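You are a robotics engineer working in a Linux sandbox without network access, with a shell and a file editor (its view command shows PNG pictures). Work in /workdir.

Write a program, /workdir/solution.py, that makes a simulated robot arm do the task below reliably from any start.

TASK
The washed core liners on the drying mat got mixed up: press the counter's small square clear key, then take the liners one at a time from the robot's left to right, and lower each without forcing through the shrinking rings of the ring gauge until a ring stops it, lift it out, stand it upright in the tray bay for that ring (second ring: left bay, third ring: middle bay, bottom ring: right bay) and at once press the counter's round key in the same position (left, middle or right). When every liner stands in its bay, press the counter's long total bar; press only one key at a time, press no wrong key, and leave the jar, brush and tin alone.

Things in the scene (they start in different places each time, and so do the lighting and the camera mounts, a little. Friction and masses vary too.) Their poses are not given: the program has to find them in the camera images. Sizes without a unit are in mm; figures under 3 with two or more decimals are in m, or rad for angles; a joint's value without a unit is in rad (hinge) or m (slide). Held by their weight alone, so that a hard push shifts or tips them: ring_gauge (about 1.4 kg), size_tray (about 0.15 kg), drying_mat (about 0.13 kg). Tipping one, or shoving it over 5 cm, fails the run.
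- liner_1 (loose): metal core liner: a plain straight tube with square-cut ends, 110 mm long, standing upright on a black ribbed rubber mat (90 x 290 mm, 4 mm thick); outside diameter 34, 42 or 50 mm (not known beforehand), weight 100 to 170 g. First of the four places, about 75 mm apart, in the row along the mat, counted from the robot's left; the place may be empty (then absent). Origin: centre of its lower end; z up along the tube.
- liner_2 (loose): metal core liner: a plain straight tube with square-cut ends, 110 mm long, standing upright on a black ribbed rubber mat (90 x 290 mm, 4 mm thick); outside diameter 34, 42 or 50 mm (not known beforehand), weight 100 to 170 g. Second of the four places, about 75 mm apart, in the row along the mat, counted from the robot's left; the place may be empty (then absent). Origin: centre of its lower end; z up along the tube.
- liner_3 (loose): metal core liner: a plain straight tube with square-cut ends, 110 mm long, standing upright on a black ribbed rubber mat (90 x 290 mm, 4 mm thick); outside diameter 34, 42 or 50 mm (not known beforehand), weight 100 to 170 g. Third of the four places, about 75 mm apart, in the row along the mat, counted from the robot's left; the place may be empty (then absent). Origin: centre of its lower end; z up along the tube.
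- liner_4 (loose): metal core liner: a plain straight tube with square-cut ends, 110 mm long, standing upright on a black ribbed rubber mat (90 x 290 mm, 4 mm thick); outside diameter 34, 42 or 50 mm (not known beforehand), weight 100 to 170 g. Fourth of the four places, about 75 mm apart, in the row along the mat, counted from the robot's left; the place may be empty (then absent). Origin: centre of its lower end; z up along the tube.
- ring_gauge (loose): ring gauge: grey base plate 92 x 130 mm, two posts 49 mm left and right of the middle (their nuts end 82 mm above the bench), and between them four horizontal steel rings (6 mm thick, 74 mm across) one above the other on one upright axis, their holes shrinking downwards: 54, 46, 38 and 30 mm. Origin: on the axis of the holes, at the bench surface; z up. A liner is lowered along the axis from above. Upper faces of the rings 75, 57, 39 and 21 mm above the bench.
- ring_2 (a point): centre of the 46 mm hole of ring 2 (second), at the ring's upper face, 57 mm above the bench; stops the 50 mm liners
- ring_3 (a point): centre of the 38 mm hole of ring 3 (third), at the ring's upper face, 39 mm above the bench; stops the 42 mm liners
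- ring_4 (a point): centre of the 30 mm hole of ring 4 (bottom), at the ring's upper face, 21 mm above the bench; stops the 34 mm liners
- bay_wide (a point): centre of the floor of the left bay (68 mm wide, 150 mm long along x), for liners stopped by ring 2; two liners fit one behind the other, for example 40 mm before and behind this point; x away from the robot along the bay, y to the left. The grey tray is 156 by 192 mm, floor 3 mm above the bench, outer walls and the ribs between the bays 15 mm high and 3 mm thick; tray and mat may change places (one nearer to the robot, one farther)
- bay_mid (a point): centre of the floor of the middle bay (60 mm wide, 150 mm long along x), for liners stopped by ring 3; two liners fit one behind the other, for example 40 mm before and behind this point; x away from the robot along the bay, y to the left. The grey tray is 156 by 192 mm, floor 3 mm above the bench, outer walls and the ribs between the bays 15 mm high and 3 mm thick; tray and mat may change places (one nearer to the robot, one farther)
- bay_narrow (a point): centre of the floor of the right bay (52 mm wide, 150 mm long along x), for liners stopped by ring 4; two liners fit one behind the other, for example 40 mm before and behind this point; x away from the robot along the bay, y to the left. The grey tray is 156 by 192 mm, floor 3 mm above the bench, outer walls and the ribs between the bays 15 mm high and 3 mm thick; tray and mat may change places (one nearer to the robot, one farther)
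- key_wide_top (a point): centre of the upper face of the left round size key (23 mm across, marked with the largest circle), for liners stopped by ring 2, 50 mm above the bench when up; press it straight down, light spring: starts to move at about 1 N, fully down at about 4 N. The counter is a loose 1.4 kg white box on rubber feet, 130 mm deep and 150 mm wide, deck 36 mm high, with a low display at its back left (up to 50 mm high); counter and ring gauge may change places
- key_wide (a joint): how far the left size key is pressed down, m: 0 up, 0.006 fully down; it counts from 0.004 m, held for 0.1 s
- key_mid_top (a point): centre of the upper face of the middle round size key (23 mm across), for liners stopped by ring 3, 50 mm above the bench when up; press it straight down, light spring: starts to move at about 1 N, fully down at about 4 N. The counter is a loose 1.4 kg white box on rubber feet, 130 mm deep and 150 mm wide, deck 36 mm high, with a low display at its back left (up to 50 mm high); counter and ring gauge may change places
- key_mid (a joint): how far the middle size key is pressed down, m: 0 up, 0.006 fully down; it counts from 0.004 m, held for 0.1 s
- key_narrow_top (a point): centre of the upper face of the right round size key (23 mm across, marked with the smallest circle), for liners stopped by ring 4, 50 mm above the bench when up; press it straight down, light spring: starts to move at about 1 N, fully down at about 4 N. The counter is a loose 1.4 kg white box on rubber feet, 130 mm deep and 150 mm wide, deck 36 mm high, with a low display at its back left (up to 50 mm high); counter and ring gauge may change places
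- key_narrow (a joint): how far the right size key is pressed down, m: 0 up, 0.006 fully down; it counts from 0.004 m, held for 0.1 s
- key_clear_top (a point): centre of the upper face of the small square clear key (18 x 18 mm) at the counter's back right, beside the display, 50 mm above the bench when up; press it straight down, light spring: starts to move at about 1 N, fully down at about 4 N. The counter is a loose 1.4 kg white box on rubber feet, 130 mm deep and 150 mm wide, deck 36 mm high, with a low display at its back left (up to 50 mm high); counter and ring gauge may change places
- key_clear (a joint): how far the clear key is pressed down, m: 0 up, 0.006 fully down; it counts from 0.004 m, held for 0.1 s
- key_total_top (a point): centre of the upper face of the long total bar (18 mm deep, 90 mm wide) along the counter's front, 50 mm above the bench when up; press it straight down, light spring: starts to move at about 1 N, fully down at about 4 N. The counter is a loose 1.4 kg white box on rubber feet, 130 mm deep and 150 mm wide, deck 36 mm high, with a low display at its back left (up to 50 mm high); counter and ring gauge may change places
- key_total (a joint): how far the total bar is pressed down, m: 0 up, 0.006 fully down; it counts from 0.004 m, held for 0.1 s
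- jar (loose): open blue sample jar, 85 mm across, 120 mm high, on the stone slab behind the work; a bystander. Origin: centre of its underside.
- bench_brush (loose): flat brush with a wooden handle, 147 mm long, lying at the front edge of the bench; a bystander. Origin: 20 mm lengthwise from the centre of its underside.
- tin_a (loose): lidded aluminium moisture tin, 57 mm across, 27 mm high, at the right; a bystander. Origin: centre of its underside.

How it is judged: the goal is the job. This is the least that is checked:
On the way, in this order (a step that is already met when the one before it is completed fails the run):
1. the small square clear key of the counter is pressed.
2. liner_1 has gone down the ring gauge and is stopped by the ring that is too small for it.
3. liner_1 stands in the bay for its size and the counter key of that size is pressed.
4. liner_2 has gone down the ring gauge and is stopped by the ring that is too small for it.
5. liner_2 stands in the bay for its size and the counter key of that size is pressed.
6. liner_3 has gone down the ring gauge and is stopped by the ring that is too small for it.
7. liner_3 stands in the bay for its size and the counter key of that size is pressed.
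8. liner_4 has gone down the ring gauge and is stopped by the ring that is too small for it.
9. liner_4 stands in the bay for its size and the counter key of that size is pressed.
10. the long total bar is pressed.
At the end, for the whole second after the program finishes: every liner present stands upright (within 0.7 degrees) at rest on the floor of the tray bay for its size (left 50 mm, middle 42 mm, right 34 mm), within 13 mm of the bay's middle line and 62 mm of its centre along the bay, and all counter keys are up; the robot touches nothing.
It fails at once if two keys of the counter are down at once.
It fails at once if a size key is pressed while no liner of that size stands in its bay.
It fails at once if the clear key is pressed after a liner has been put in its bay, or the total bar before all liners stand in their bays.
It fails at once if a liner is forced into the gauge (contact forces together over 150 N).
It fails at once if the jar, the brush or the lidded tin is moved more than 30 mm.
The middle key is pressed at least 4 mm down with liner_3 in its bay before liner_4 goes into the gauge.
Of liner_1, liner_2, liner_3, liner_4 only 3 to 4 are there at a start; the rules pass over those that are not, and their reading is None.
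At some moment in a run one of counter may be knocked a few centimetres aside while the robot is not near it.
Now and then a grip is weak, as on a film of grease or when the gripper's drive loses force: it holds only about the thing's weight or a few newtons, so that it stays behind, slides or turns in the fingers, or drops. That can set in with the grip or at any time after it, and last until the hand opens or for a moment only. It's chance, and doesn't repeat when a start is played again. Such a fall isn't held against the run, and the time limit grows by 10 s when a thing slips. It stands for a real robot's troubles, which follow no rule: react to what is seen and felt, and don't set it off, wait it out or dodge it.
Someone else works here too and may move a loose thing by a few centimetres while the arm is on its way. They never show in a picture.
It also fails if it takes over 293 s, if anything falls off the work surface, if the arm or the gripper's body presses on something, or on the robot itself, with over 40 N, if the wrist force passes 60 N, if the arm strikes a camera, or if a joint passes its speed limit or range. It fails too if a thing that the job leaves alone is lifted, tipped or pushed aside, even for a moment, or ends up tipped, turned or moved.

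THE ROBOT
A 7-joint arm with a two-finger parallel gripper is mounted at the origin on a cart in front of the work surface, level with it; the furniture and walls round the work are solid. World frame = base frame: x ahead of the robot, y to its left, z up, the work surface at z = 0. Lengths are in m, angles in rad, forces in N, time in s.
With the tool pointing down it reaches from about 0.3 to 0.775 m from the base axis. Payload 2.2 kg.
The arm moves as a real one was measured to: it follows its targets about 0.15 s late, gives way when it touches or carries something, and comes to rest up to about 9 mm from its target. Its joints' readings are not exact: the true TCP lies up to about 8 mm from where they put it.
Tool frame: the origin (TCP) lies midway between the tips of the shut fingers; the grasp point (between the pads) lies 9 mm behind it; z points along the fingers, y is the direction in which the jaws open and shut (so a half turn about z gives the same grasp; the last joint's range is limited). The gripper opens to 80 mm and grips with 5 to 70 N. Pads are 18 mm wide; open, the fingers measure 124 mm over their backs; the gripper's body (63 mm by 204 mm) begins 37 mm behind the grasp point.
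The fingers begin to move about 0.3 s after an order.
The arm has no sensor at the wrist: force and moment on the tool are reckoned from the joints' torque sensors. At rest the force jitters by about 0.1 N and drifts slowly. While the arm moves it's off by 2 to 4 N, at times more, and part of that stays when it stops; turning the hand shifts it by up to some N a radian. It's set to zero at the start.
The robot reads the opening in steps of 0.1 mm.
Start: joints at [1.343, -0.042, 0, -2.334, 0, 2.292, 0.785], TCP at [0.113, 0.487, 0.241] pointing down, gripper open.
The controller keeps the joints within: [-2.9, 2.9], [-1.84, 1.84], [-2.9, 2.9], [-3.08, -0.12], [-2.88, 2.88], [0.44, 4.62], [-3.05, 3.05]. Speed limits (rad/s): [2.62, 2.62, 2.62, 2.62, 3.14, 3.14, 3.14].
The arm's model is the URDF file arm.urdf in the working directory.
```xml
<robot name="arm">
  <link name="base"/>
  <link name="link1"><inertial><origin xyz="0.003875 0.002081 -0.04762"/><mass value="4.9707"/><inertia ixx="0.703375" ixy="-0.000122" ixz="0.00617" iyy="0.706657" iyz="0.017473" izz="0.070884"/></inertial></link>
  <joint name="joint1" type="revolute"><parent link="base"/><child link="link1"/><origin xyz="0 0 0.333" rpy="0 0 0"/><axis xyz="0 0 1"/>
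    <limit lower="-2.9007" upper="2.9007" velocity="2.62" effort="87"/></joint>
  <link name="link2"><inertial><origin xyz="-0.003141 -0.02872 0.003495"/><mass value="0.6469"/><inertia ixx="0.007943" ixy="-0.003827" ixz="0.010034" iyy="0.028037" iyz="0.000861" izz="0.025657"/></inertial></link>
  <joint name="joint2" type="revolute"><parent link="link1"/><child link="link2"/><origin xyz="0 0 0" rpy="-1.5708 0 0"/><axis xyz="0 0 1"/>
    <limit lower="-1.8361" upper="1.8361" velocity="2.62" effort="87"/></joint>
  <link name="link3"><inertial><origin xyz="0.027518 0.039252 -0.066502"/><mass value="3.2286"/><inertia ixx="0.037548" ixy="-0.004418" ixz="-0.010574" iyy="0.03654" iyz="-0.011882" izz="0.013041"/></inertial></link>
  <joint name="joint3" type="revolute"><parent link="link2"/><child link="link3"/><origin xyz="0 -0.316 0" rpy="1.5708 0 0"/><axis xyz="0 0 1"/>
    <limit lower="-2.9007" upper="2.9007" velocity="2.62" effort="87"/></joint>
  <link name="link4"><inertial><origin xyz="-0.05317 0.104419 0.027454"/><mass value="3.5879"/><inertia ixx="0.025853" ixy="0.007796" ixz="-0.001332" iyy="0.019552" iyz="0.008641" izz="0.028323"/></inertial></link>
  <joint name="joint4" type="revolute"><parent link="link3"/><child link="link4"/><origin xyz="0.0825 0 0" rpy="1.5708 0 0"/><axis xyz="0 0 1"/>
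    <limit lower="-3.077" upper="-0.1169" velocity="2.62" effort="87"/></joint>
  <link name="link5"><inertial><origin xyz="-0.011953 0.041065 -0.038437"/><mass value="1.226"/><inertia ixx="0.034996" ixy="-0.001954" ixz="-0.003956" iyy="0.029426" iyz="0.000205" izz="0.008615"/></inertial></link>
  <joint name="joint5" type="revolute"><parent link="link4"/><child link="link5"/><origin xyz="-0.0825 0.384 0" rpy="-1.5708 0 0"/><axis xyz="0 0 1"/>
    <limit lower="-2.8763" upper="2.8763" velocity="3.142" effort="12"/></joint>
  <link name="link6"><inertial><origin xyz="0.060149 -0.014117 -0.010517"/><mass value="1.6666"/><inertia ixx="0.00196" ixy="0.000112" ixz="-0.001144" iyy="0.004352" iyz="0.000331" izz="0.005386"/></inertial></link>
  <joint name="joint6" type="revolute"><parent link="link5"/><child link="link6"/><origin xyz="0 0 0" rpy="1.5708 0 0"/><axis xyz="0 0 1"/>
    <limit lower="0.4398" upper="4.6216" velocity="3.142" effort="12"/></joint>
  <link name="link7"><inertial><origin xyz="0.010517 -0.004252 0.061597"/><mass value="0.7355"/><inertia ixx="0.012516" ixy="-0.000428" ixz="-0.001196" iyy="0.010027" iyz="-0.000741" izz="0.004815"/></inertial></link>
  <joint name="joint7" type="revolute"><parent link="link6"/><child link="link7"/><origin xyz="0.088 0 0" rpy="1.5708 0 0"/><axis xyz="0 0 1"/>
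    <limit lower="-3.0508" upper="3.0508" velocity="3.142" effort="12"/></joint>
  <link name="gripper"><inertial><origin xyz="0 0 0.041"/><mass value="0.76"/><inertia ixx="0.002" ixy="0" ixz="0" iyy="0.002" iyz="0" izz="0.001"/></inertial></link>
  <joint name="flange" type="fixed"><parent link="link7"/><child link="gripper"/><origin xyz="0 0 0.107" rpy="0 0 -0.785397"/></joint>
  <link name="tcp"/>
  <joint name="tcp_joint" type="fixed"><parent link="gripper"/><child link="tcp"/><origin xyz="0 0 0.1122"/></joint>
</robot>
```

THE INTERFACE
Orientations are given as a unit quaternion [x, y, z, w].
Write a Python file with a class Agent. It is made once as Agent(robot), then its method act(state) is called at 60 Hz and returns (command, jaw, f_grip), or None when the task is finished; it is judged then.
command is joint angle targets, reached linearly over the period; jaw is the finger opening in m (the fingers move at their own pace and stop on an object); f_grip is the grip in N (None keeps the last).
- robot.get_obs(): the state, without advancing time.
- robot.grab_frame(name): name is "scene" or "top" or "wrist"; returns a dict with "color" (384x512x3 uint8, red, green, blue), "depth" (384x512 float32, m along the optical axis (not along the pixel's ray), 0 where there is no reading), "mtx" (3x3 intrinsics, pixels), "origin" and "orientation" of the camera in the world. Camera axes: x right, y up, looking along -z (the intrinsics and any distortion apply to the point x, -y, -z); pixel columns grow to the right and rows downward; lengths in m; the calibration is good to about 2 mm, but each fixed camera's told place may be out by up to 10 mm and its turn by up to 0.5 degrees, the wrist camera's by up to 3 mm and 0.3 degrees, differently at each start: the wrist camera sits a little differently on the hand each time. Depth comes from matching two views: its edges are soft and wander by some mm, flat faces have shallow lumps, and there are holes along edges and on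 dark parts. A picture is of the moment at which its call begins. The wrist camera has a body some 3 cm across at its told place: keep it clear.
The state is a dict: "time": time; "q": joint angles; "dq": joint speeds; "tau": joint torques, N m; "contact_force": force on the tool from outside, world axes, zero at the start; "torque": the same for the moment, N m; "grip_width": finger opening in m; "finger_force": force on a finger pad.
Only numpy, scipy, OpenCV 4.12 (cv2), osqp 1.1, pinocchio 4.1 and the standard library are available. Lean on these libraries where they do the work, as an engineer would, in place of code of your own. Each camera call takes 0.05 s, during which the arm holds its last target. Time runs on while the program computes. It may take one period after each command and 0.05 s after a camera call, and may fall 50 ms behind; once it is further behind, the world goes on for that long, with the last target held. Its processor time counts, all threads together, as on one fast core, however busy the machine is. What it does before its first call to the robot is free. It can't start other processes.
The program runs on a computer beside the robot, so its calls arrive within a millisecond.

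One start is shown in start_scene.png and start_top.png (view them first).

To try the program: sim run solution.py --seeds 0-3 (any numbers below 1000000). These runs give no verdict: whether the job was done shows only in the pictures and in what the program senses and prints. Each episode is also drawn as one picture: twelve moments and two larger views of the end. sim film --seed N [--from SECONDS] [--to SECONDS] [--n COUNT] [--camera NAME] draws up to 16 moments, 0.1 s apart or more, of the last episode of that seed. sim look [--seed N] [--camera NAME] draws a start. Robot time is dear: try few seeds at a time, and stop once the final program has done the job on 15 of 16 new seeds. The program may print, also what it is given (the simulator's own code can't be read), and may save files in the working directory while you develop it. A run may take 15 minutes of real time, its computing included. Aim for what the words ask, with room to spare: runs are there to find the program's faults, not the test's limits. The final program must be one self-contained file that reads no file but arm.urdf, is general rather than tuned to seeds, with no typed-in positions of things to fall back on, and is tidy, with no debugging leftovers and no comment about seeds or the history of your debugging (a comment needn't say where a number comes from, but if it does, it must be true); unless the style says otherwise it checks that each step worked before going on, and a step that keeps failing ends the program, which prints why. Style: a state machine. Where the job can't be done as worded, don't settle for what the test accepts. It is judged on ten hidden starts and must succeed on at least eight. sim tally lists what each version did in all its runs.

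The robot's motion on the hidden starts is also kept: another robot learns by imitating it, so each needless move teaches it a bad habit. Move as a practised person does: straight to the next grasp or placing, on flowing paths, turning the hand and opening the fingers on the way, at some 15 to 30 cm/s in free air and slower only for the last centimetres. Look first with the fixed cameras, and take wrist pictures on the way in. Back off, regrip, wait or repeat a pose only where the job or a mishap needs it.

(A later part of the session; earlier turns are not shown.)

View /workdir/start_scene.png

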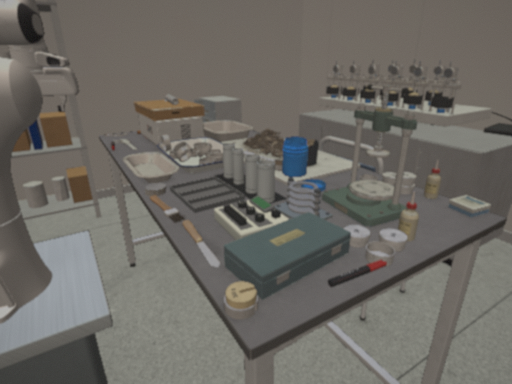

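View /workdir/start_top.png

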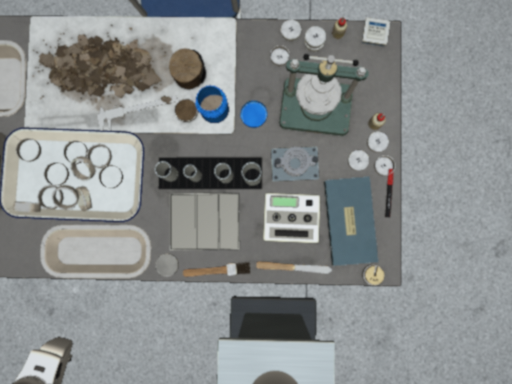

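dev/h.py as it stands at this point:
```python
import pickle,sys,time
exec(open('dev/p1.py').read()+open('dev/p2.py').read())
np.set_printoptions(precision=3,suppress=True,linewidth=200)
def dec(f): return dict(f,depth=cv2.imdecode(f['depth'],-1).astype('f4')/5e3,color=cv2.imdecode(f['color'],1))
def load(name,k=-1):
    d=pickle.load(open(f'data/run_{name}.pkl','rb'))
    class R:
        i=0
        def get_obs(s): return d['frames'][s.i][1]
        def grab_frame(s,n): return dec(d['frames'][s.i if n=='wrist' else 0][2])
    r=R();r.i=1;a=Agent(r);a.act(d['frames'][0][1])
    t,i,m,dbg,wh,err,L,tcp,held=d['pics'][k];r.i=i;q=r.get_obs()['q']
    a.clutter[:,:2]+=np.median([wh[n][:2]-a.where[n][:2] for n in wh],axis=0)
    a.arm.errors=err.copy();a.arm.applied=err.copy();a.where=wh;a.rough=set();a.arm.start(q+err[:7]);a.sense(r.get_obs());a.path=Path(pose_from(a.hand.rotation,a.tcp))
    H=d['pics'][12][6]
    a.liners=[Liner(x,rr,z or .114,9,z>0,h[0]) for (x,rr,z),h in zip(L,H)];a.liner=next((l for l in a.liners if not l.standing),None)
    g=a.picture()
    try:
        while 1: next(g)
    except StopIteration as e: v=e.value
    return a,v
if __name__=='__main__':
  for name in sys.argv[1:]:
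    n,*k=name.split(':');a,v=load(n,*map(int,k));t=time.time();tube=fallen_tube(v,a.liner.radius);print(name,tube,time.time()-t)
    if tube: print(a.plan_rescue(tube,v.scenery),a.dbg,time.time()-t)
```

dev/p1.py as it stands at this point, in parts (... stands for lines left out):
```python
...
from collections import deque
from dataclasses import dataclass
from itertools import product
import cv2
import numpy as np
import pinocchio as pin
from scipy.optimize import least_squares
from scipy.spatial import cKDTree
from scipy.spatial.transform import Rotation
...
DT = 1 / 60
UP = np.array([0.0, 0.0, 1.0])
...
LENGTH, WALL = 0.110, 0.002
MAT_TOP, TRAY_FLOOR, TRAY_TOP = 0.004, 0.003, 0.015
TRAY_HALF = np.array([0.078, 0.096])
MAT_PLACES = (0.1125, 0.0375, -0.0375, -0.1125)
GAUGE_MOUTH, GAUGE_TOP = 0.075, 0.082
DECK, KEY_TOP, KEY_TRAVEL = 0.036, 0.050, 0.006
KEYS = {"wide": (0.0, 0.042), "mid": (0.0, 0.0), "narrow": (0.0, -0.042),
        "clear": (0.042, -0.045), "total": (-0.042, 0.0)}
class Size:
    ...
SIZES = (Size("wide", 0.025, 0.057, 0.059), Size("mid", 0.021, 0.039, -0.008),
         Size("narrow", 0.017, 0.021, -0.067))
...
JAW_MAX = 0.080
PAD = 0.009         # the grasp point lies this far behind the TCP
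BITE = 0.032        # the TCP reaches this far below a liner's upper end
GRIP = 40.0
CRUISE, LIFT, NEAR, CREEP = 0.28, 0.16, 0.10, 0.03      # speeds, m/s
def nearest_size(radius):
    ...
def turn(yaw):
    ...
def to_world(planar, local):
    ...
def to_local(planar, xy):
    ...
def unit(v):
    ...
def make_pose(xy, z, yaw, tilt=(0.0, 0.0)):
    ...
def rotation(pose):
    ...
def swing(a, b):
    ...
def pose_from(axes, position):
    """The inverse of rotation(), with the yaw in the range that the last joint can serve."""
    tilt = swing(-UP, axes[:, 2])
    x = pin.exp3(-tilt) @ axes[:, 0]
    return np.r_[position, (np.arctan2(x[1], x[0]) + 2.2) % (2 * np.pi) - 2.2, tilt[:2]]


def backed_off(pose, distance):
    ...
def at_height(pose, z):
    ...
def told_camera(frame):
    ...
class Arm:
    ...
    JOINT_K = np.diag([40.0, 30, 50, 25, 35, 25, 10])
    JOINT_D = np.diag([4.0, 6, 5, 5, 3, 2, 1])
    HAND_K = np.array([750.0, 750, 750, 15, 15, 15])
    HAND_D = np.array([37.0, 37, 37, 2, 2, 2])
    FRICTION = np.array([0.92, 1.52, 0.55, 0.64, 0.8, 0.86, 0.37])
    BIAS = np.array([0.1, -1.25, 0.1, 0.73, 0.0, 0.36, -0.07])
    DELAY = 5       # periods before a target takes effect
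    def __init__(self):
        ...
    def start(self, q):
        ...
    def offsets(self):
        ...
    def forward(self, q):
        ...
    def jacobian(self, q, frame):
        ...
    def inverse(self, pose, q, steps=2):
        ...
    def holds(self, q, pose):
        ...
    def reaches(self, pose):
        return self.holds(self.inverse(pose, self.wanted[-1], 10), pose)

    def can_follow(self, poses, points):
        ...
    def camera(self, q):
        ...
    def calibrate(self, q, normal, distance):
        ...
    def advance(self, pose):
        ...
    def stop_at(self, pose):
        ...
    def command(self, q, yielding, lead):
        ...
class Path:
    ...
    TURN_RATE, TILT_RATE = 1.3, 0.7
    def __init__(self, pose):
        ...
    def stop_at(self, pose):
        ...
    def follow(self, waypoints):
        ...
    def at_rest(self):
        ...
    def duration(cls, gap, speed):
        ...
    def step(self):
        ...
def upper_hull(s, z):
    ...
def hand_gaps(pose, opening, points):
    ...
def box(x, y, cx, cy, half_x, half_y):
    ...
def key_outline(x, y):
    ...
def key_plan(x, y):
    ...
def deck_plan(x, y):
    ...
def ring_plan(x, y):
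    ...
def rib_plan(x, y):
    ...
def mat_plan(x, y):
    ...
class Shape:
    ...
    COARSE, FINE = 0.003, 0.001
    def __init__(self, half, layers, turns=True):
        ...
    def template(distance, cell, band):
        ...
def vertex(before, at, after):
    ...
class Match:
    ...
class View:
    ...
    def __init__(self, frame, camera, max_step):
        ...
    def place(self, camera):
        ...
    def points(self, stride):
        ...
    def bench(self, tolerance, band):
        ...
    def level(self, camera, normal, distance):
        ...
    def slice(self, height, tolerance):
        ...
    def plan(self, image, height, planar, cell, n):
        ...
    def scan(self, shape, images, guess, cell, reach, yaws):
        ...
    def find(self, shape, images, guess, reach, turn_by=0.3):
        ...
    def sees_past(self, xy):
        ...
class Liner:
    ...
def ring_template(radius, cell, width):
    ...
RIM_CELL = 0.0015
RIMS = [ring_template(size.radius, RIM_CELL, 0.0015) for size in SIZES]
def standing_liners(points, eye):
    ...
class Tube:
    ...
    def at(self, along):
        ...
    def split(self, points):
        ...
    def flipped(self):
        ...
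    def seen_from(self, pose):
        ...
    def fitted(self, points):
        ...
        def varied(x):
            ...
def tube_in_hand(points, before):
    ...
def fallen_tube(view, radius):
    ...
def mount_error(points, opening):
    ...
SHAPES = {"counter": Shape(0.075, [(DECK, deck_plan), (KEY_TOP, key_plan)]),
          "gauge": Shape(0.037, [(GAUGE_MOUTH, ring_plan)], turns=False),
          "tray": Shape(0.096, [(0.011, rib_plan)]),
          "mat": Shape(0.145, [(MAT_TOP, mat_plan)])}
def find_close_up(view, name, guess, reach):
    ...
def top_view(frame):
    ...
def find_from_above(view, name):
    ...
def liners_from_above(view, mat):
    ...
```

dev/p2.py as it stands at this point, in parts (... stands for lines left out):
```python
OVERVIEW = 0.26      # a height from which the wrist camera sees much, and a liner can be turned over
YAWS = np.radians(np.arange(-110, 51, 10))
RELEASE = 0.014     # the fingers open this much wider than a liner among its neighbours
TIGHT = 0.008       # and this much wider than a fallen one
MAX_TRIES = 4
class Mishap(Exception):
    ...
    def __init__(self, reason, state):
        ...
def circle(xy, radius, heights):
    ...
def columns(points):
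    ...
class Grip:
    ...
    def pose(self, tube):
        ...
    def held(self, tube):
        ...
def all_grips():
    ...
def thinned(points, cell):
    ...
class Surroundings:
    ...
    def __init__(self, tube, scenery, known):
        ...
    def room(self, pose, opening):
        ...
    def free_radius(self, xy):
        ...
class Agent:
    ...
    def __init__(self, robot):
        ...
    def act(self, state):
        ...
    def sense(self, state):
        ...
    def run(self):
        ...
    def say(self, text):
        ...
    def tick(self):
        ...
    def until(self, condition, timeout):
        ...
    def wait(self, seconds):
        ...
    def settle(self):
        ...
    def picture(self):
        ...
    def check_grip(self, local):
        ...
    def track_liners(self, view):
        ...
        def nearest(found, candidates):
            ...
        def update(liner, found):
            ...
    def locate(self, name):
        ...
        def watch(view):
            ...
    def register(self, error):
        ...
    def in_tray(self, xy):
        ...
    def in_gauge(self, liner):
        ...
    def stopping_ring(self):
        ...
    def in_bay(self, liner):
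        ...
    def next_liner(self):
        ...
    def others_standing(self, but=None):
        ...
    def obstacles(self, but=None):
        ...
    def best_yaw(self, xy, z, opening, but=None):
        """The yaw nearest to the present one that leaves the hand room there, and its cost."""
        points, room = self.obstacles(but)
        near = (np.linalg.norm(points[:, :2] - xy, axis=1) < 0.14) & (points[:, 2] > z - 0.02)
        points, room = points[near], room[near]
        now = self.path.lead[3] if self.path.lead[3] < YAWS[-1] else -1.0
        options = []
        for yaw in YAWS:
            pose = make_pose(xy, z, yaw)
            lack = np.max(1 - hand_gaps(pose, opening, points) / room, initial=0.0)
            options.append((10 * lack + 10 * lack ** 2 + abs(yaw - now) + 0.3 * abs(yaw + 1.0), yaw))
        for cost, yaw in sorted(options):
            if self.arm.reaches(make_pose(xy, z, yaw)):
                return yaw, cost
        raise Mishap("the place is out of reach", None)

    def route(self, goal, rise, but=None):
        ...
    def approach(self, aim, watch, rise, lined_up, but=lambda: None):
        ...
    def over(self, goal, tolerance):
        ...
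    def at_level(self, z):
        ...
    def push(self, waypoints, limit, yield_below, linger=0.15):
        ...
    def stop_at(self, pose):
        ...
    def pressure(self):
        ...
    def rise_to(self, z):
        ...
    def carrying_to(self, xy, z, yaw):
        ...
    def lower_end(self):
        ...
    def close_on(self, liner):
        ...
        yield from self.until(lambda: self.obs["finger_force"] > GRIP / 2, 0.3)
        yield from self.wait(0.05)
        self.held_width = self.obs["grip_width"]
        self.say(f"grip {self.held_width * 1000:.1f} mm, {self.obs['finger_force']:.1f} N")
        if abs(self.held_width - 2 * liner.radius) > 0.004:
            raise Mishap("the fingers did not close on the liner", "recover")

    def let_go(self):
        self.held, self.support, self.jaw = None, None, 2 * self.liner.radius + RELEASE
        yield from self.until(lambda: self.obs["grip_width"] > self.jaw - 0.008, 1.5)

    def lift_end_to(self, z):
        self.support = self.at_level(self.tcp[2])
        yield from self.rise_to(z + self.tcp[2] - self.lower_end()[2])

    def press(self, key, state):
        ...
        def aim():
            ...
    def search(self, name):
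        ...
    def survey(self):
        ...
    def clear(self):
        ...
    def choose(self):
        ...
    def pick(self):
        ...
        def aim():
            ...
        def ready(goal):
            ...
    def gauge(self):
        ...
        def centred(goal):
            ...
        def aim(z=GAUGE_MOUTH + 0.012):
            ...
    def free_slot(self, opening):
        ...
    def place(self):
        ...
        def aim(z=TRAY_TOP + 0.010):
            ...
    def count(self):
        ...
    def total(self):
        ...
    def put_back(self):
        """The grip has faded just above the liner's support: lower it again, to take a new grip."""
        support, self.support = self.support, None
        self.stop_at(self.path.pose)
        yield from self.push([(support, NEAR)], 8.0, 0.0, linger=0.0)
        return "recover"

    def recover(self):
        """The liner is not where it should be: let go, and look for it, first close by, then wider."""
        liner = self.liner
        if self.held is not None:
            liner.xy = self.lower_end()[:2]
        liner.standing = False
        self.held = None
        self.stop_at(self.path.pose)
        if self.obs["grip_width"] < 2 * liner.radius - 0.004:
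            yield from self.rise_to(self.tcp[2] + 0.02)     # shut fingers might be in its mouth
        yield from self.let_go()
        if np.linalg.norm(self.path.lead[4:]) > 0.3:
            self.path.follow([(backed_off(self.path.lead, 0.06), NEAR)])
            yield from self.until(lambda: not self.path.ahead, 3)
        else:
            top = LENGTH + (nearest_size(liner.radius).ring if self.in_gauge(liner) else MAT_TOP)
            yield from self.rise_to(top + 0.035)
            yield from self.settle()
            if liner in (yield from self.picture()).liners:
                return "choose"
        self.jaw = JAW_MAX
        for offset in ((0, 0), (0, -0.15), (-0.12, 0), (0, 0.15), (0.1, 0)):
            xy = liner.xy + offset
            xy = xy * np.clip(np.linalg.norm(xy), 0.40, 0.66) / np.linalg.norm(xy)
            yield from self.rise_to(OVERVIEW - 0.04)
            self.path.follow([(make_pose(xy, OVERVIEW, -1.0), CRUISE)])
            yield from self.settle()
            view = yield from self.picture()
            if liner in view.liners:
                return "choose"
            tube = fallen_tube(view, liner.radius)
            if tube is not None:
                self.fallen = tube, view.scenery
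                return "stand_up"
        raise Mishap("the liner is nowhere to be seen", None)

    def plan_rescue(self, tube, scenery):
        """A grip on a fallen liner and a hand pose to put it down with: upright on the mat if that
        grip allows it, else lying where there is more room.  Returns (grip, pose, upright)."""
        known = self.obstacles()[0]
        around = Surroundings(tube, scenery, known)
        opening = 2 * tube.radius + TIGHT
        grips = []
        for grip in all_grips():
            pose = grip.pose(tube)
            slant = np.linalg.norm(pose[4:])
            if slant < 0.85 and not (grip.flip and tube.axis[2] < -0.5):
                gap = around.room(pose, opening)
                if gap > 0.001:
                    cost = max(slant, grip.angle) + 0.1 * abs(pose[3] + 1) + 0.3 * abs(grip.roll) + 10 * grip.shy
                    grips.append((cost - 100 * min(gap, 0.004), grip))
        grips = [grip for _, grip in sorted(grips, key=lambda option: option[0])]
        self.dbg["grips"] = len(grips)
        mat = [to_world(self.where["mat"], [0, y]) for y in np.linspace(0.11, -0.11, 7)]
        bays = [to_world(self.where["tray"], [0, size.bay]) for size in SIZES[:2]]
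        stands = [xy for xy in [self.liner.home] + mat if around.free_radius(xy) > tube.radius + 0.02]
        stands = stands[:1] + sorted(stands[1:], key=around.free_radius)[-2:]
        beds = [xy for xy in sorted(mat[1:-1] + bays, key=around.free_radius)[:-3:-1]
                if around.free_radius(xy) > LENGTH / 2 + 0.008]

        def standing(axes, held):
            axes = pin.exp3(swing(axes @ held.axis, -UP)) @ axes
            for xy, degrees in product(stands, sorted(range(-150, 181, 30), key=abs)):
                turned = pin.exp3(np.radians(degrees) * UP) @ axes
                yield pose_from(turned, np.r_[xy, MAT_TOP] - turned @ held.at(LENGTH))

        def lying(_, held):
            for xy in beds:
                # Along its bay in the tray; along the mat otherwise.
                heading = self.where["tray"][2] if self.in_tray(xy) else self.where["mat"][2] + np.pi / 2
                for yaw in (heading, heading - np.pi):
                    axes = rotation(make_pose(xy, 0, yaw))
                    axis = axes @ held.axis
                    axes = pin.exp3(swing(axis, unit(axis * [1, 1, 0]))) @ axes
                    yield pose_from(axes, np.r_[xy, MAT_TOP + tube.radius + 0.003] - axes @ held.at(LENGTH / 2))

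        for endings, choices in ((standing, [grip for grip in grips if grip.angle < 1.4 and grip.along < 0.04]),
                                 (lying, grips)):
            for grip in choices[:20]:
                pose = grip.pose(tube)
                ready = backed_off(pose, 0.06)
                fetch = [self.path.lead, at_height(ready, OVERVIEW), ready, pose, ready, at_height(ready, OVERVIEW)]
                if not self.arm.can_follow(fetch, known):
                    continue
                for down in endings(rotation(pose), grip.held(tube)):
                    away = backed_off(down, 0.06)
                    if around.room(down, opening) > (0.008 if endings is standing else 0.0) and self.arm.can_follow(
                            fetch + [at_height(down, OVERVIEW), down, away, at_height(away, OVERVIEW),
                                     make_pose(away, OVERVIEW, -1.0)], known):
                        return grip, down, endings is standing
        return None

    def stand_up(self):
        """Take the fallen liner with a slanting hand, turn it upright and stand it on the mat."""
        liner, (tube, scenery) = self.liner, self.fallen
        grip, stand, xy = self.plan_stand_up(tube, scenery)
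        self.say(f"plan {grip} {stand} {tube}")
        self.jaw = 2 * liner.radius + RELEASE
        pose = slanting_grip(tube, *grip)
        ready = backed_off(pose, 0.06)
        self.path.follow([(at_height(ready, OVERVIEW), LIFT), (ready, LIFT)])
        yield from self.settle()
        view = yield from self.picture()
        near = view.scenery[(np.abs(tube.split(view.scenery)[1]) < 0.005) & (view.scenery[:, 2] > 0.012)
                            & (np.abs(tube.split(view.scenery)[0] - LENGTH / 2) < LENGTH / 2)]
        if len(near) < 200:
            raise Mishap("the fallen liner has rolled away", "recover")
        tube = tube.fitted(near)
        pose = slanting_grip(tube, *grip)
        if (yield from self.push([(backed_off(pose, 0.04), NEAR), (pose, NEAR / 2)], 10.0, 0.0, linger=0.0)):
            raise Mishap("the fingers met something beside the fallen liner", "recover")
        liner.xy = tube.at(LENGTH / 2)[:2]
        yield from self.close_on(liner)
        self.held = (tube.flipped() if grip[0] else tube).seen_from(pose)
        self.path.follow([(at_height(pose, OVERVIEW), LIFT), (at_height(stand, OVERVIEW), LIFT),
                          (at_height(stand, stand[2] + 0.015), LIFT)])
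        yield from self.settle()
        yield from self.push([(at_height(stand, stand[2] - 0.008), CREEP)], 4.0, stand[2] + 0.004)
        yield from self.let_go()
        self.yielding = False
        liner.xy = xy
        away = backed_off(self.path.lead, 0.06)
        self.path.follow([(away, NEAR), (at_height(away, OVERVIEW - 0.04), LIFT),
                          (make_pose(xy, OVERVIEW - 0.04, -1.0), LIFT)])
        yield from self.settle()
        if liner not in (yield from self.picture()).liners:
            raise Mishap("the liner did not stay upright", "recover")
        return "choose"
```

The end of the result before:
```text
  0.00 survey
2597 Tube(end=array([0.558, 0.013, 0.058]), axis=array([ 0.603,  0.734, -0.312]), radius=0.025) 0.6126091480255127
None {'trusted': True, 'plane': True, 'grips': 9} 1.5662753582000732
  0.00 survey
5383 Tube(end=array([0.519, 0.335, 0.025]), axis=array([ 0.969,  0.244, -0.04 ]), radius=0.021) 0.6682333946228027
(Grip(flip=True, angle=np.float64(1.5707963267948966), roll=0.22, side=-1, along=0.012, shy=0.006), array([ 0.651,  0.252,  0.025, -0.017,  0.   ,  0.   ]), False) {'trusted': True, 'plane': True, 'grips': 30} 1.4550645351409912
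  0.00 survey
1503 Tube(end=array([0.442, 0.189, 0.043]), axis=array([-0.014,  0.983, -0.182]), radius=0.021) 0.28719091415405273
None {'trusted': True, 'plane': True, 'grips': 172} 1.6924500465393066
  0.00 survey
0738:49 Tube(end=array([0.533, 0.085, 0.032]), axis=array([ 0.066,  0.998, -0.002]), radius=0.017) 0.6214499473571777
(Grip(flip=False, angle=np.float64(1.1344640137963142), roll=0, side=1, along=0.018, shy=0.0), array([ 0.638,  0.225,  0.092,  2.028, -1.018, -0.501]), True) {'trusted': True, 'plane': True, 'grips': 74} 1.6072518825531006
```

```bash
cd /workdir; cat > dev/h2.py <<'E'
src=open('dev/h.py').read().split("if __name__")[0];exec(src)
def cf(self, poses, points):
        q = self.wanted[-1]
        for k,(a, b) in enumerate(zip(poses, poses[1:])):
            steps = int(Path.duration(b - a, LIFT) / 0.1) + 1
            for pose in np.linspace(a, b, steps + 1)[1:]:
                before, q = q, self.inverse(pose, q, 3)
                if not self.holds(q, pose) or np.abs(q - before).max() > 0.16:
                    print(len(poses),k,'ik',b,q,np.abs(q - before).max().round(2));return False
            elbow, wrist = self.data.oMi[4].translation, self.data.oMi[6].translation
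            for centre in np.linspace(elbow, wrist, 5):
                if np.linalg.norm(points - centre, axis=1).min() < 0.10:
                    print(len(poses),k,'forearm',b,centre);return False
        print(len(poses),'ok',poses[3]);return True
Arm.can_follow=cf
for n in sys.argv[1:]:
    a,v=load(n);tube=fallen_tube(v,a.liner.radius);print(a.plan_rescue(tube,v.scenery),a.where)
E
python dev/h2.py 2597 1503
```

```text
  0.00 survey
6 0 ik [ 0.588  0.085  0.26  -2.128 -0.295 -0.319] [-0.002  0.191 -0.001 -1.987 -0.041  2.215  1.933] 0.18
6 0 ik [ 0.597  0.08   0.26  -2.195 -0.172 -0.133] [ 0.137  0.173 -0.001 -2.031 -0.2    2.283  3.001] 0.16
6 0 ik [ 0.587  0.086  0.26  -2.128 -0.295 -0.319] [-0.001  0.191 -0.001 -1.988 -0.041  2.215  1.933] 0.18
6 0 ik [ 0.623  0.075  0.26   3.99  -0.099  0.371] [ 0.131  0.553  0.002 -1.393 -0.048  1.575 -2.934] 0.12
6 0 ik [ 0.625  0.076  0.26   3.99  -0.099  0.371] [ 0.132  0.561  0.002 -1.38  -0.048  1.57  -2.934] 0.12
6 0 ik [0.634 0.067 0.26  3.952 0.062 0.541] [ 0.065  0.751  0.002 -1.073  0.093  1.302 -2.971] 0.12
6 0 ik [0.627 0.08  0.26  3.962 0.097 0.195] [ 0.088  0.417  0.002 -1.621  0.115  1.855 -3.001] 0.12
6 0 ik [0.628 0.08  0.26  3.962 0.097 0.195] [ 0.087  0.421  0.002 -1.616  0.115  1.853 -3.001] 0.12
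6 0 ik [0.636 0.071 0.26  3.894 0.255 0.352] [ 0.023  0.564  0.002 -1.391  0.251  1.61  -3.001] 0.12
None {'counter': array([ 0.48 , -0.025, -0.062]), 'gauge': array([ 0.61 , -0.024,  0.   ]), 'tray': array([0.607, 0.199, 0.006]), 'mat': array([ 0.457,  0.194, -0.034])}
  0.00 survey
6 0 ik [ 0.441  0.316  0.26  -1.557 -0.794 -0.011] [ 0.667  0.103  0.002 -2.085 -0.38   1.872  2.951] 0.09
6 0 ik [ 0.441  0.32   0.26  -1.557 -0.794 -0.011] [ 0.671  0.108  0.002 -2.079 -0.379  1.869  2.954] 0.09
6 0 ik [ 0.451  0.32   0.26  -1.506 -0.798  0.19 ] [ 0.707  0.311  0.001 -1.8   -0.347  1.591  2.974] 0.09
6 0 ik [ 0.441  0.309  0.26  -1.557 -0.619 -0.009] [ 0.661  0.098  0.002 -2.088 -0.346  1.908  2.981] 0.11
6 0 ik [ 0.441  0.315  0.26  -1.557 -0.619 -0.009] [ 0.437 -0.156  0.001 -2.408 -0.079  2.223  2.333] 0.16
6 0 ik [ 0.441  0.294  0.26  -1.557 -0.619 -0.009] [ 0.646  0.081  0.002 -2.111 -0.351  1.918  2.971] 0.11
6 0 ik [ 0.441  0.312  0.26  -1.557 -0.619 -0.009] [ 0.436 -0.157  0.001 -2.408 -0.079  2.223  2.332] 0.16
6 0 ik [ 0.441  0.318  0.26  -1.557 -0.619 -0.009] [ 0.645  0.072  0.002 -2.121 -0.321  1.948  2.922] 0.1
6 0 ik [ 0.441  0.298  0.26  -1.557 -0.619 -0.009] [ 0.65   0.085  0.002 -2.105 -0.35   1.915  2.974] 0.11
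6 0 ik [ 0.451  0.294  0.26  -1.528 -0.623  0.204] [ 0.657  0.253  0.001 -1.87  -0.287  1.673  2.961] 0.09
6 0 ik [ 0.452  0.312  0.26  -1.528 -0.623  0.204] [ 0.676  0.281  0.001 -1.829 -0.278  1.656  2.973] 0.1
6 0 ik [ 0.452  0.318  0.26  -1.528 -0.623  0.204] [ 0.682  0.29   0.001 -1.816 -0.275  1.65   2.977] 0.1
6 0 ik [ 0.452  0.298  0.26  -1.528 -0.623  0.204] [ 0.66   0.26   0.001 -1.86  -0.285  1.669  2.962] 0.09
6 0 ik [ 0.429  0.318  0.26  -1.586 -0.617 -0.221] [ 0.436 -0.173  0.001 -2.431 -0.084  2.252  2.333] 0.16
6 0 ik [ 0.43   0.297  0.26  -1.586 -0.617 -0.221] [ 0.65  -0.017  0.003 -2.252 -0.429  2.069  3.001] 0.1
6 0 ik [ 0.45   0.316  0.26  -1.506 -0.798  0.19 ] [ 0.704  0.304  0.001 -1.812 -0.349  1.596  2.972] 0.09
6 0 ik [ 0.441  0.299  0.26  -1.557 -0.392 -0.005] [ 0.63   0.06   0.002 -2.135 -0.264  2.008  2.97 ] 0.12
6 0 ik [ 0.441  0.305  0.26  -1.557 -0.392 -0.005] [ 0.645  0.079  0.002 -2.11  -0.269  1.991  3.   ] 0.1
6 0 ik [ 0.441  0.284  0.26  -1.557 -0.392 -0.005] [ 0.613  0.042  0.002 -2.159 -0.269  2.017  2.956] 0.12
6 ok [ 0.441  0.263  0.027  1.585 -0.619 -0.009]
11 5 ik [ 0.628  0.308  0.26  -0.51  -0.554 -0.99 ] [ 0.73   0.281 -0.001 -1.925 -0.788  1.962  1.198] 0.16
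11 5 ik [ 0.623  0.308  0.26   3.679 -0.581  0.975] [ 0.741  0.323  0.    -1.791 -0.407  1.629 -0.056] 0.17
11 5 ik [ 0.627  0.307  0.26  -1.033 -0.975 -0.581] [ 0.731  0.682 -0.002 -1.442 -1.101  1.646  2.934] 0.13
11 5 ik [ 0.624  0.307  0.26  -2.081 -0.99   0.554] [ 0.682  0.895 -0.002 -0.918 -0.468  1.062  1.835] 0.1
11 5 ik [ 0.625  0.306  0.26  -1.557 -1.134 -0.016] [ 0.733  1.182 -0.003 -0.544 -0.885  1.04   2.635] 0.19
11 5 ik [ 0.622  0.271  0.26   3.679 -0.581  0.975] [ 0.738  0.319  0.    -1.798 -0.409  1.632 -0.057] 0.17
11 5 ik [ 0.626  0.27   0.26  -1.033 -0.975 -0.581] [ 0.685  0.603 -0.002 -1.571 -1.129  1.703  2.962] 0.14
11 5 ik [ 0.623  0.27   0.26  -2.081 -0.99   0.554] [ 0.654  0.872 -0.002 -0.966 -0.483  1.074  1.94 ] 0.1
11 5 ik [ 0.625  0.27   0.26  -1.557 -1.134 -0.016] [ 0.685  1.054 -0.003 -0.785 -0.904  1.127  2.934] 0.09
11 5 ik [ 0.623  0.233  0.26  -2.081 -0.99   0.554] [ 0.623  0.845 -0.002 -1.02  -0.501  1.09   2.045] 0.1
11 5 ik [ 0.624  0.233  0.26  -1.557 -1.134 -0.016] [ 0.639  0.901 -0.002 -1.049 -0.895  1.23   2.998] 0.11
6 0 ik [ 0.441  0.316  0.26  -1.557 -0.794 -0.011] [ 0.667  0.103  0.002 -2.085 -0.38   1.872  2.951] 0.09
6 0 ik [ 0.441  0.32   0.26  -1.557 -0.794 -0.011] [ 0.671  0.108  0.002 -2.079 -0.379  1.869  2.954] 0.09
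6 0 ik [ 0.451  0.32   0.26  -1.506 -0.798  0.19 ] [ 0.707  0.311  0.001 -1.8   -0.347  1.591  2.974] 0.09
6 0 ik [ 0.441  0.309  0.26  -1.557 -0.619 -0.009] [ 0.661  0.098  0.002 -2.088 -0.346  1.908  2.981] 0.11
6 0 ik [ 0.441  0.315  0.26  -1.557 -0.619 -0.009] [ 0.437 -0.156  0.001 -2.408 -0.079  2.223  2.333] 0.16
6 0 ik [ 0.441  0.294  0.26  -1.557 -0.619 -0.009] [ 0.646  0.081  0.002 -2.111 -0.351  1.918  2.971] 0.11
6 0 ik [ 0.441  0.273  0.26  -1.557 -0.619 -0.009] [ 0.624  0.057  0.002 -2.143 -0.359  1.932  2.956] 0.11
6 0 ik [ 0.441  0.312  0.26  -1.557 -0.619 -0.009] [ 0.436 -0.157  0.001 -2.408 -0.079  2.223  2.332] 0.16
6 0 ik [ 0.441  0.318  0.26  -1.557 -0.619 -0.009] [ 0.645  0.072  0.002 -2.121 -0.321  1.948  2.922] 0.1
6 0 ik [ 0.441  0.298  0.26  -1.557 -0.619 -0.009] [ 0.65   0.085  0.002 -2.105 -0.35   1.915  2.974] 0.11
6 0 ik [ 0.441  0.276  0.26  -1.557 -0.619 -0.009] [ 0.628  0.061  0.002 -2.138 -0.358  1.929  2.958] 0.11
6 0 ik [ 0.451  0.294  0.26  -1.528 -0.623  0.204] [ 0.657  0.253  0.001 -1.87  -0.287  1.673  2.961] 0.09
6 0 ik [ 0.451  0.272  0.26  -1.528 -0.623  0.204] [ 0.633  0.223  0.001 -1.914 -0.298  1.691  2.945] 0.08
6 0 ik [ 0.452  0.312  0.26  -1.528 -0.623  0.204] [ 0.676  0.281  0.001 -1.829 -0.278  1.656  2.973] 0.1
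6 0 ik [ 0.452  0.318  0.26  -1.528 -0.623  0.204] [ 0.682  0.29   0.001 -1.816 -0.275  1.65   2.977] 0.1
6 0 ik [ 0.452  0.298  0.26  -1.528 -0.623  0.204] [ 0.66   0.26   0.001 -1.86  -0.285  1.669  2.962] 0.09
6 0 ik [ 0.452  0.276  0.26  -1.528 -0.623  0.204] [ 0.636  0.23   0.001 -1.904 -0.296  1.688  2.947] 0.08
6 0 ik [ 0.429  0.318  0.26  -1.586 -0.617 -0.221] [ 0.436 -0.173  0.001 -2.431 -0.084  2.252  2.333] 0.16
6 0 ik [ 0.43   0.297  0.26  -1.586 -0.617 -0.221] [ 0.65  -0.017  0.003 -2.252 -0.429  2.069  3.001] 0.1
6 0 ik [ 0.43   0.276  0.26  -1.586 -0.617 -0.221] [ 0.628 -0.039  0.002 -2.28  -0.435  2.082  3.001] 0.11
None {'counter': array([ 0.637, -0.011, -0.049]), 'gauge': array([ 0.471, -0.029,  0.   ]), 'tray': array([ 0.457,  0.204, -0.03 ]), 'mat': array([ 0.624,  0.199, -0.012])}
```

```bash
cd /workdir; python - <<'E'
def rep(a,b):
    global p
    assert p.count(a)==1,(a,p.count(a));p=p.replace(a,b)
p=open('dev/p1.py').read()
rep("max() > 0.16:","max() > 0.2:")
rep("""    return np.r_[position, (np.arctan2(x[1], x[0]) + 2.2) % (2 * np.pi) - 2.2, tilt[:2]]""","""    least = np.arctan2(position[1], position[0]) - 0.75 * np.pi
    return np.r_[position, (np.arctan2(x[1], x[0]) - least) % (2 * np.pi) + least, tilt[:2]]""")
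rep("self.inverse(pose, self.wanted[-1], 10), pose)","self.inverse(pose, self.wanted[-1], 16), pose)")
open('dev/p1.py','w').write(p)
p=open('dev/p2.py').read()
rep("if gap > 0.001:\n","if gap > 0.001 and self.arm.reaches(pose):\n")
rep("        stands = stands[:1] + sorted(stands[1:], key=around.free_radius)[-2:]\n","""        slots = [to_world(self.where["tray"], [x, SIZES[0].bay]) for x in (-0.035, 0.035)]
        stands = stands[:1] + sorted(stands[1:], key=around.free_radius)[-2:]
        stands += [xy for xy in slots if around.free_radius(xy) > tube.radius + 0.02]
""")
rep("choices[:20]","choices[:30]")
rep("""                    if around.room(down, opening) > (0.008 if endings is standing else 0.0) and self.arm.can_follow(
                            fetch + [at_height(down, OVERVIEW), down, away, at_height(away, OVERVIEW),
                                     make_pose(away, OVERVIEW, -1.0)], known):
                        return grip, down, endings is standing
""","""                    deliver = [at_height(down, OVERVIEW), down, away, at_height(away, OVERVIEW),
                               make_pose(away, OVERVIEW, USUAL_YAW)]
                    if (around.room(down, opening) > (0.008 if endings is standing else 0.0)
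                            and self.arm.reaches(down) and self.arm.can_follow(fetch + deliver, known)):
                        return grip, down, endings is standing
""")
i=p.index("    def stand_up(")
p=p[:i]+'''    def rescue(self):
        """Take the fallen liner with a slanting hand and stand it up, or first lay it in the open."""
        liner, (tube, scenery) = self.liner, self.fallen
        plan = self.plan_rescue(tube, scenery)
        if plan is None:
            raise Mishap("there is no room to take hold of the fallen liner", None)
        grip, down, upright = plan
        self.say(f"plan {plan} {tube}")
        self.jaw = 2 * liner.radius + TIGHT
        ready = backed_off(grip.pose(tube), 0.06)
        self.path.follow([(at_height(ready, OVERVIEW), LIFT), (ready, LIFT)])
        yield from self.settle()
        scenery = (yield from self.picture()).scenery
        along, off = tube.split(scenery)
        near = scenery[(np.abs(off) < 0.005) & (np.abs(along - LENGTH / 2) < LENGTH / 2) & (scenery[:, 2] > 0.012)]
        if len(near) < 200:
            raise Mishap("the fallen liner has rolled away", "recover")
        tube = tube.fitted(near)
        pose = grip.pose(tube)
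        if (yield from self.push([(backed_off(pose, 0.04), NEAR), (pose, NEAR / 2)], 12.0, 0.0, linger=0.0)):
            raise Mishap("the fingers met something beside the fallen liner", "recover")
        yield from self.close_on(liner)
        self.held = grip.held(tube)
        ready = backed_off(pose, 0.06)
        self.path.follow([(ready, NEAR), (at_height(ready, OVERVIEW), LIFT), (at_height(down, OVERVIEW), LIFT),
                          (at_height(down, down[2] + 0.025), LIFT)])
        yield from self.until(lambda: not self.path.ahead, 20)
        yield from self.push([(at_height(down, down[2] - 0.008), CREEP)], 5.0, down[2] + 0.004)
        liner.xy = self.hand.act(self.held.at(LENGTH / 2))[:2]
        yield from self.let_go(TIGHT + 0.004)
        self.yielding = False
        away = backed_off(self.path.lead, 0.06)
        self.path.follow([(away, NEAR), (at_height(away, OVERVIEW), LIFT)])
        yield from self.until(lambda: not self.path.ahead, 10)
        return "look_round"
'''
rep('''    def let_go(self):
        self.held, self.support, self.jaw = None, None, 2 * self.liner.radius + RELEASE
        yield from self.until(lambda: self.obs["grip_width"] > self.jaw - 0.008, 1.5)
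''','''    def let_go(self, room=RELEASE):
        self.held, self.support, self.jaw = None, None, 2 * self.liner.radius + room
        yield from self.until(lambda: self.obs["grip_width"] > 2 * self.liner.radius + 0.006, 1.5)
''')
i=p.index("    def recover(");j=p.index("    def plan_rescue(")
p=p[:i]+'''    def recover(self):
        """The liner is not where it should be: let go of it, and see whether it stands close by."""
        liner = self.liner
        if self.held is not None:
            liner.xy = self.hand.act(self.held.at(LENGTH / 2))[:2]
        liner.standing, self.held, self.yielding = False, None, False
        self.stop_at(self.path.pose)
        if self.obs["grip_width"] < 2 * liner.radius - 0.004:       # shut fingers might be in its mouth
            self.path.follow([(backed_off(self.path.lead, 0.02), NEAR)])
            yield from self.wait(0.1)
        yield from self.let_go()
        if np.linalg.norm(self.path.lead[4:]) > 0.15 or self.tcp[2] < 0.07:
            self.path.follow([(backed_off(self.path.lead, 0.06), NEAR)])
            yield from self.until(lambda: not self.path.ahead, 3)
            return "look_round"
        yield from self.rise_to(LENGTH + 0.035 + (nearest_size(liner.radius).ring if self.in_gauge(liner) else MAT_TOP))
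        yield from self.settle()
        return "choose" if liner in (yield from self.picture()).liners else "look_round"

    def look_round(self):
        """Look for the liner from high up, first over the place where it was lost, then round that."""
        liner = self.liner
        self.jaw = JAW_MAX
        yield from self.rise_to(OVERVIEW - 0.04)
        for offset in ((0, 0), (0, -0.15), (-0.12, 0), (0, 0.15), (0.1, 0), (0, 0)):
            xy = liner.xy + offset
            xy = xy * np.clip(np.linalg.norm(xy), 0.40, 0.68) / np.linalg.norm(xy)
            self.path.follow([(make_pose(xy, OVERVIEW, USUAL_YAW), CRUISE)])
            yield from self.settle()
            view = yield from self.picture()
            if liner in view.liners:
                return "choose"
            tube = fallen_tube(view, liner.radius)
            if tube is not None:
                for name in ("tray", "gauge", "counter"):
                    self.locate(name)(view)
                liner.xy, self.fallen = tube.at(LENGTH / 2)[:2], (tube, view.scenery)
                return "rescue"
        raise Mishap("the liner is nowhere to be seen", None)

'''+p[j:]
rep("YAWS[-1] else -1.0","YAWS[-1] else USUAL_YAW")
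rep("abs(yaw + 1.0)","abs(yaw - USUAL_YAW)")
rep("abs(pose[3] + 1)","abs(pose[3] - USUAL_YAW)")
rep("YAWS = np","USUAL_YAW = -1.0     # jaws across the row of liners, camera on the right\nYAWS = np")
open('dev/p2.py','w').write(p)
E
python dev/h.py 2597 5383 1503 0738:49
```

```text
  0.00 survey
2597 Tube(end=array([0.558, 0.013, 0.058]), axis=array([ 0.603,  0.734, -0.312]), radius=0.025) 0.9700160026550293
None {'trusted': True, 'plane': True, 'grips': 0} 2.385664224624634
  0.00 survey
5383 Tube(end=array([0.519, 0.335, 0.025]), axis=array([ 0.969,  0.244, -0.04 ]), radius=0.021) 1.061347484588623
(Grip(flip=True, angle=np.float64(1.5707963267948966), roll=0.22, side=-1, along=0.012, shy=0.006), array([ 0.651,  0.252,  0.025, -0.017,  0.   ,  0.   ]), False) {'trusted': True, 'plane': True, 'grips': 9} 2.1730148792266846
  0.00 survey
1503 Tube(end=array([0.442, 0.189, 0.043]), axis=array([-0.014,  0.983, -0.182]), radius=0.021) 0.3505439758300781
(Grip(flip=True, angle=np.float64(1.1344640137963142), roll=0.22, side=-1, along=0.012, shy=0.006), array([0.624, 0.312, 0.101, 1.888, 1.078, 0.354]), True) {'trusted': True, 'plane': True, 'grips': 97} 2.135972023010254
  0.00 survey
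0738:49 Tube(end=array([0.533, 0.085, 0.032]), axis=array([ 0.066,  0.998, -0.002]), radius=0.017) 0.7597744464874268
(Grip(flip=False, angle=np.float64(1.1344640137963142), roll=0, side=1, along=0.018, shy=0.0), array([ 0.638,  0.225,  0.092,  2.028, -1.018, -0.501]), True) {'trusted': True, 'plane': True, 'grips': 68} 2.1362366676330566
```

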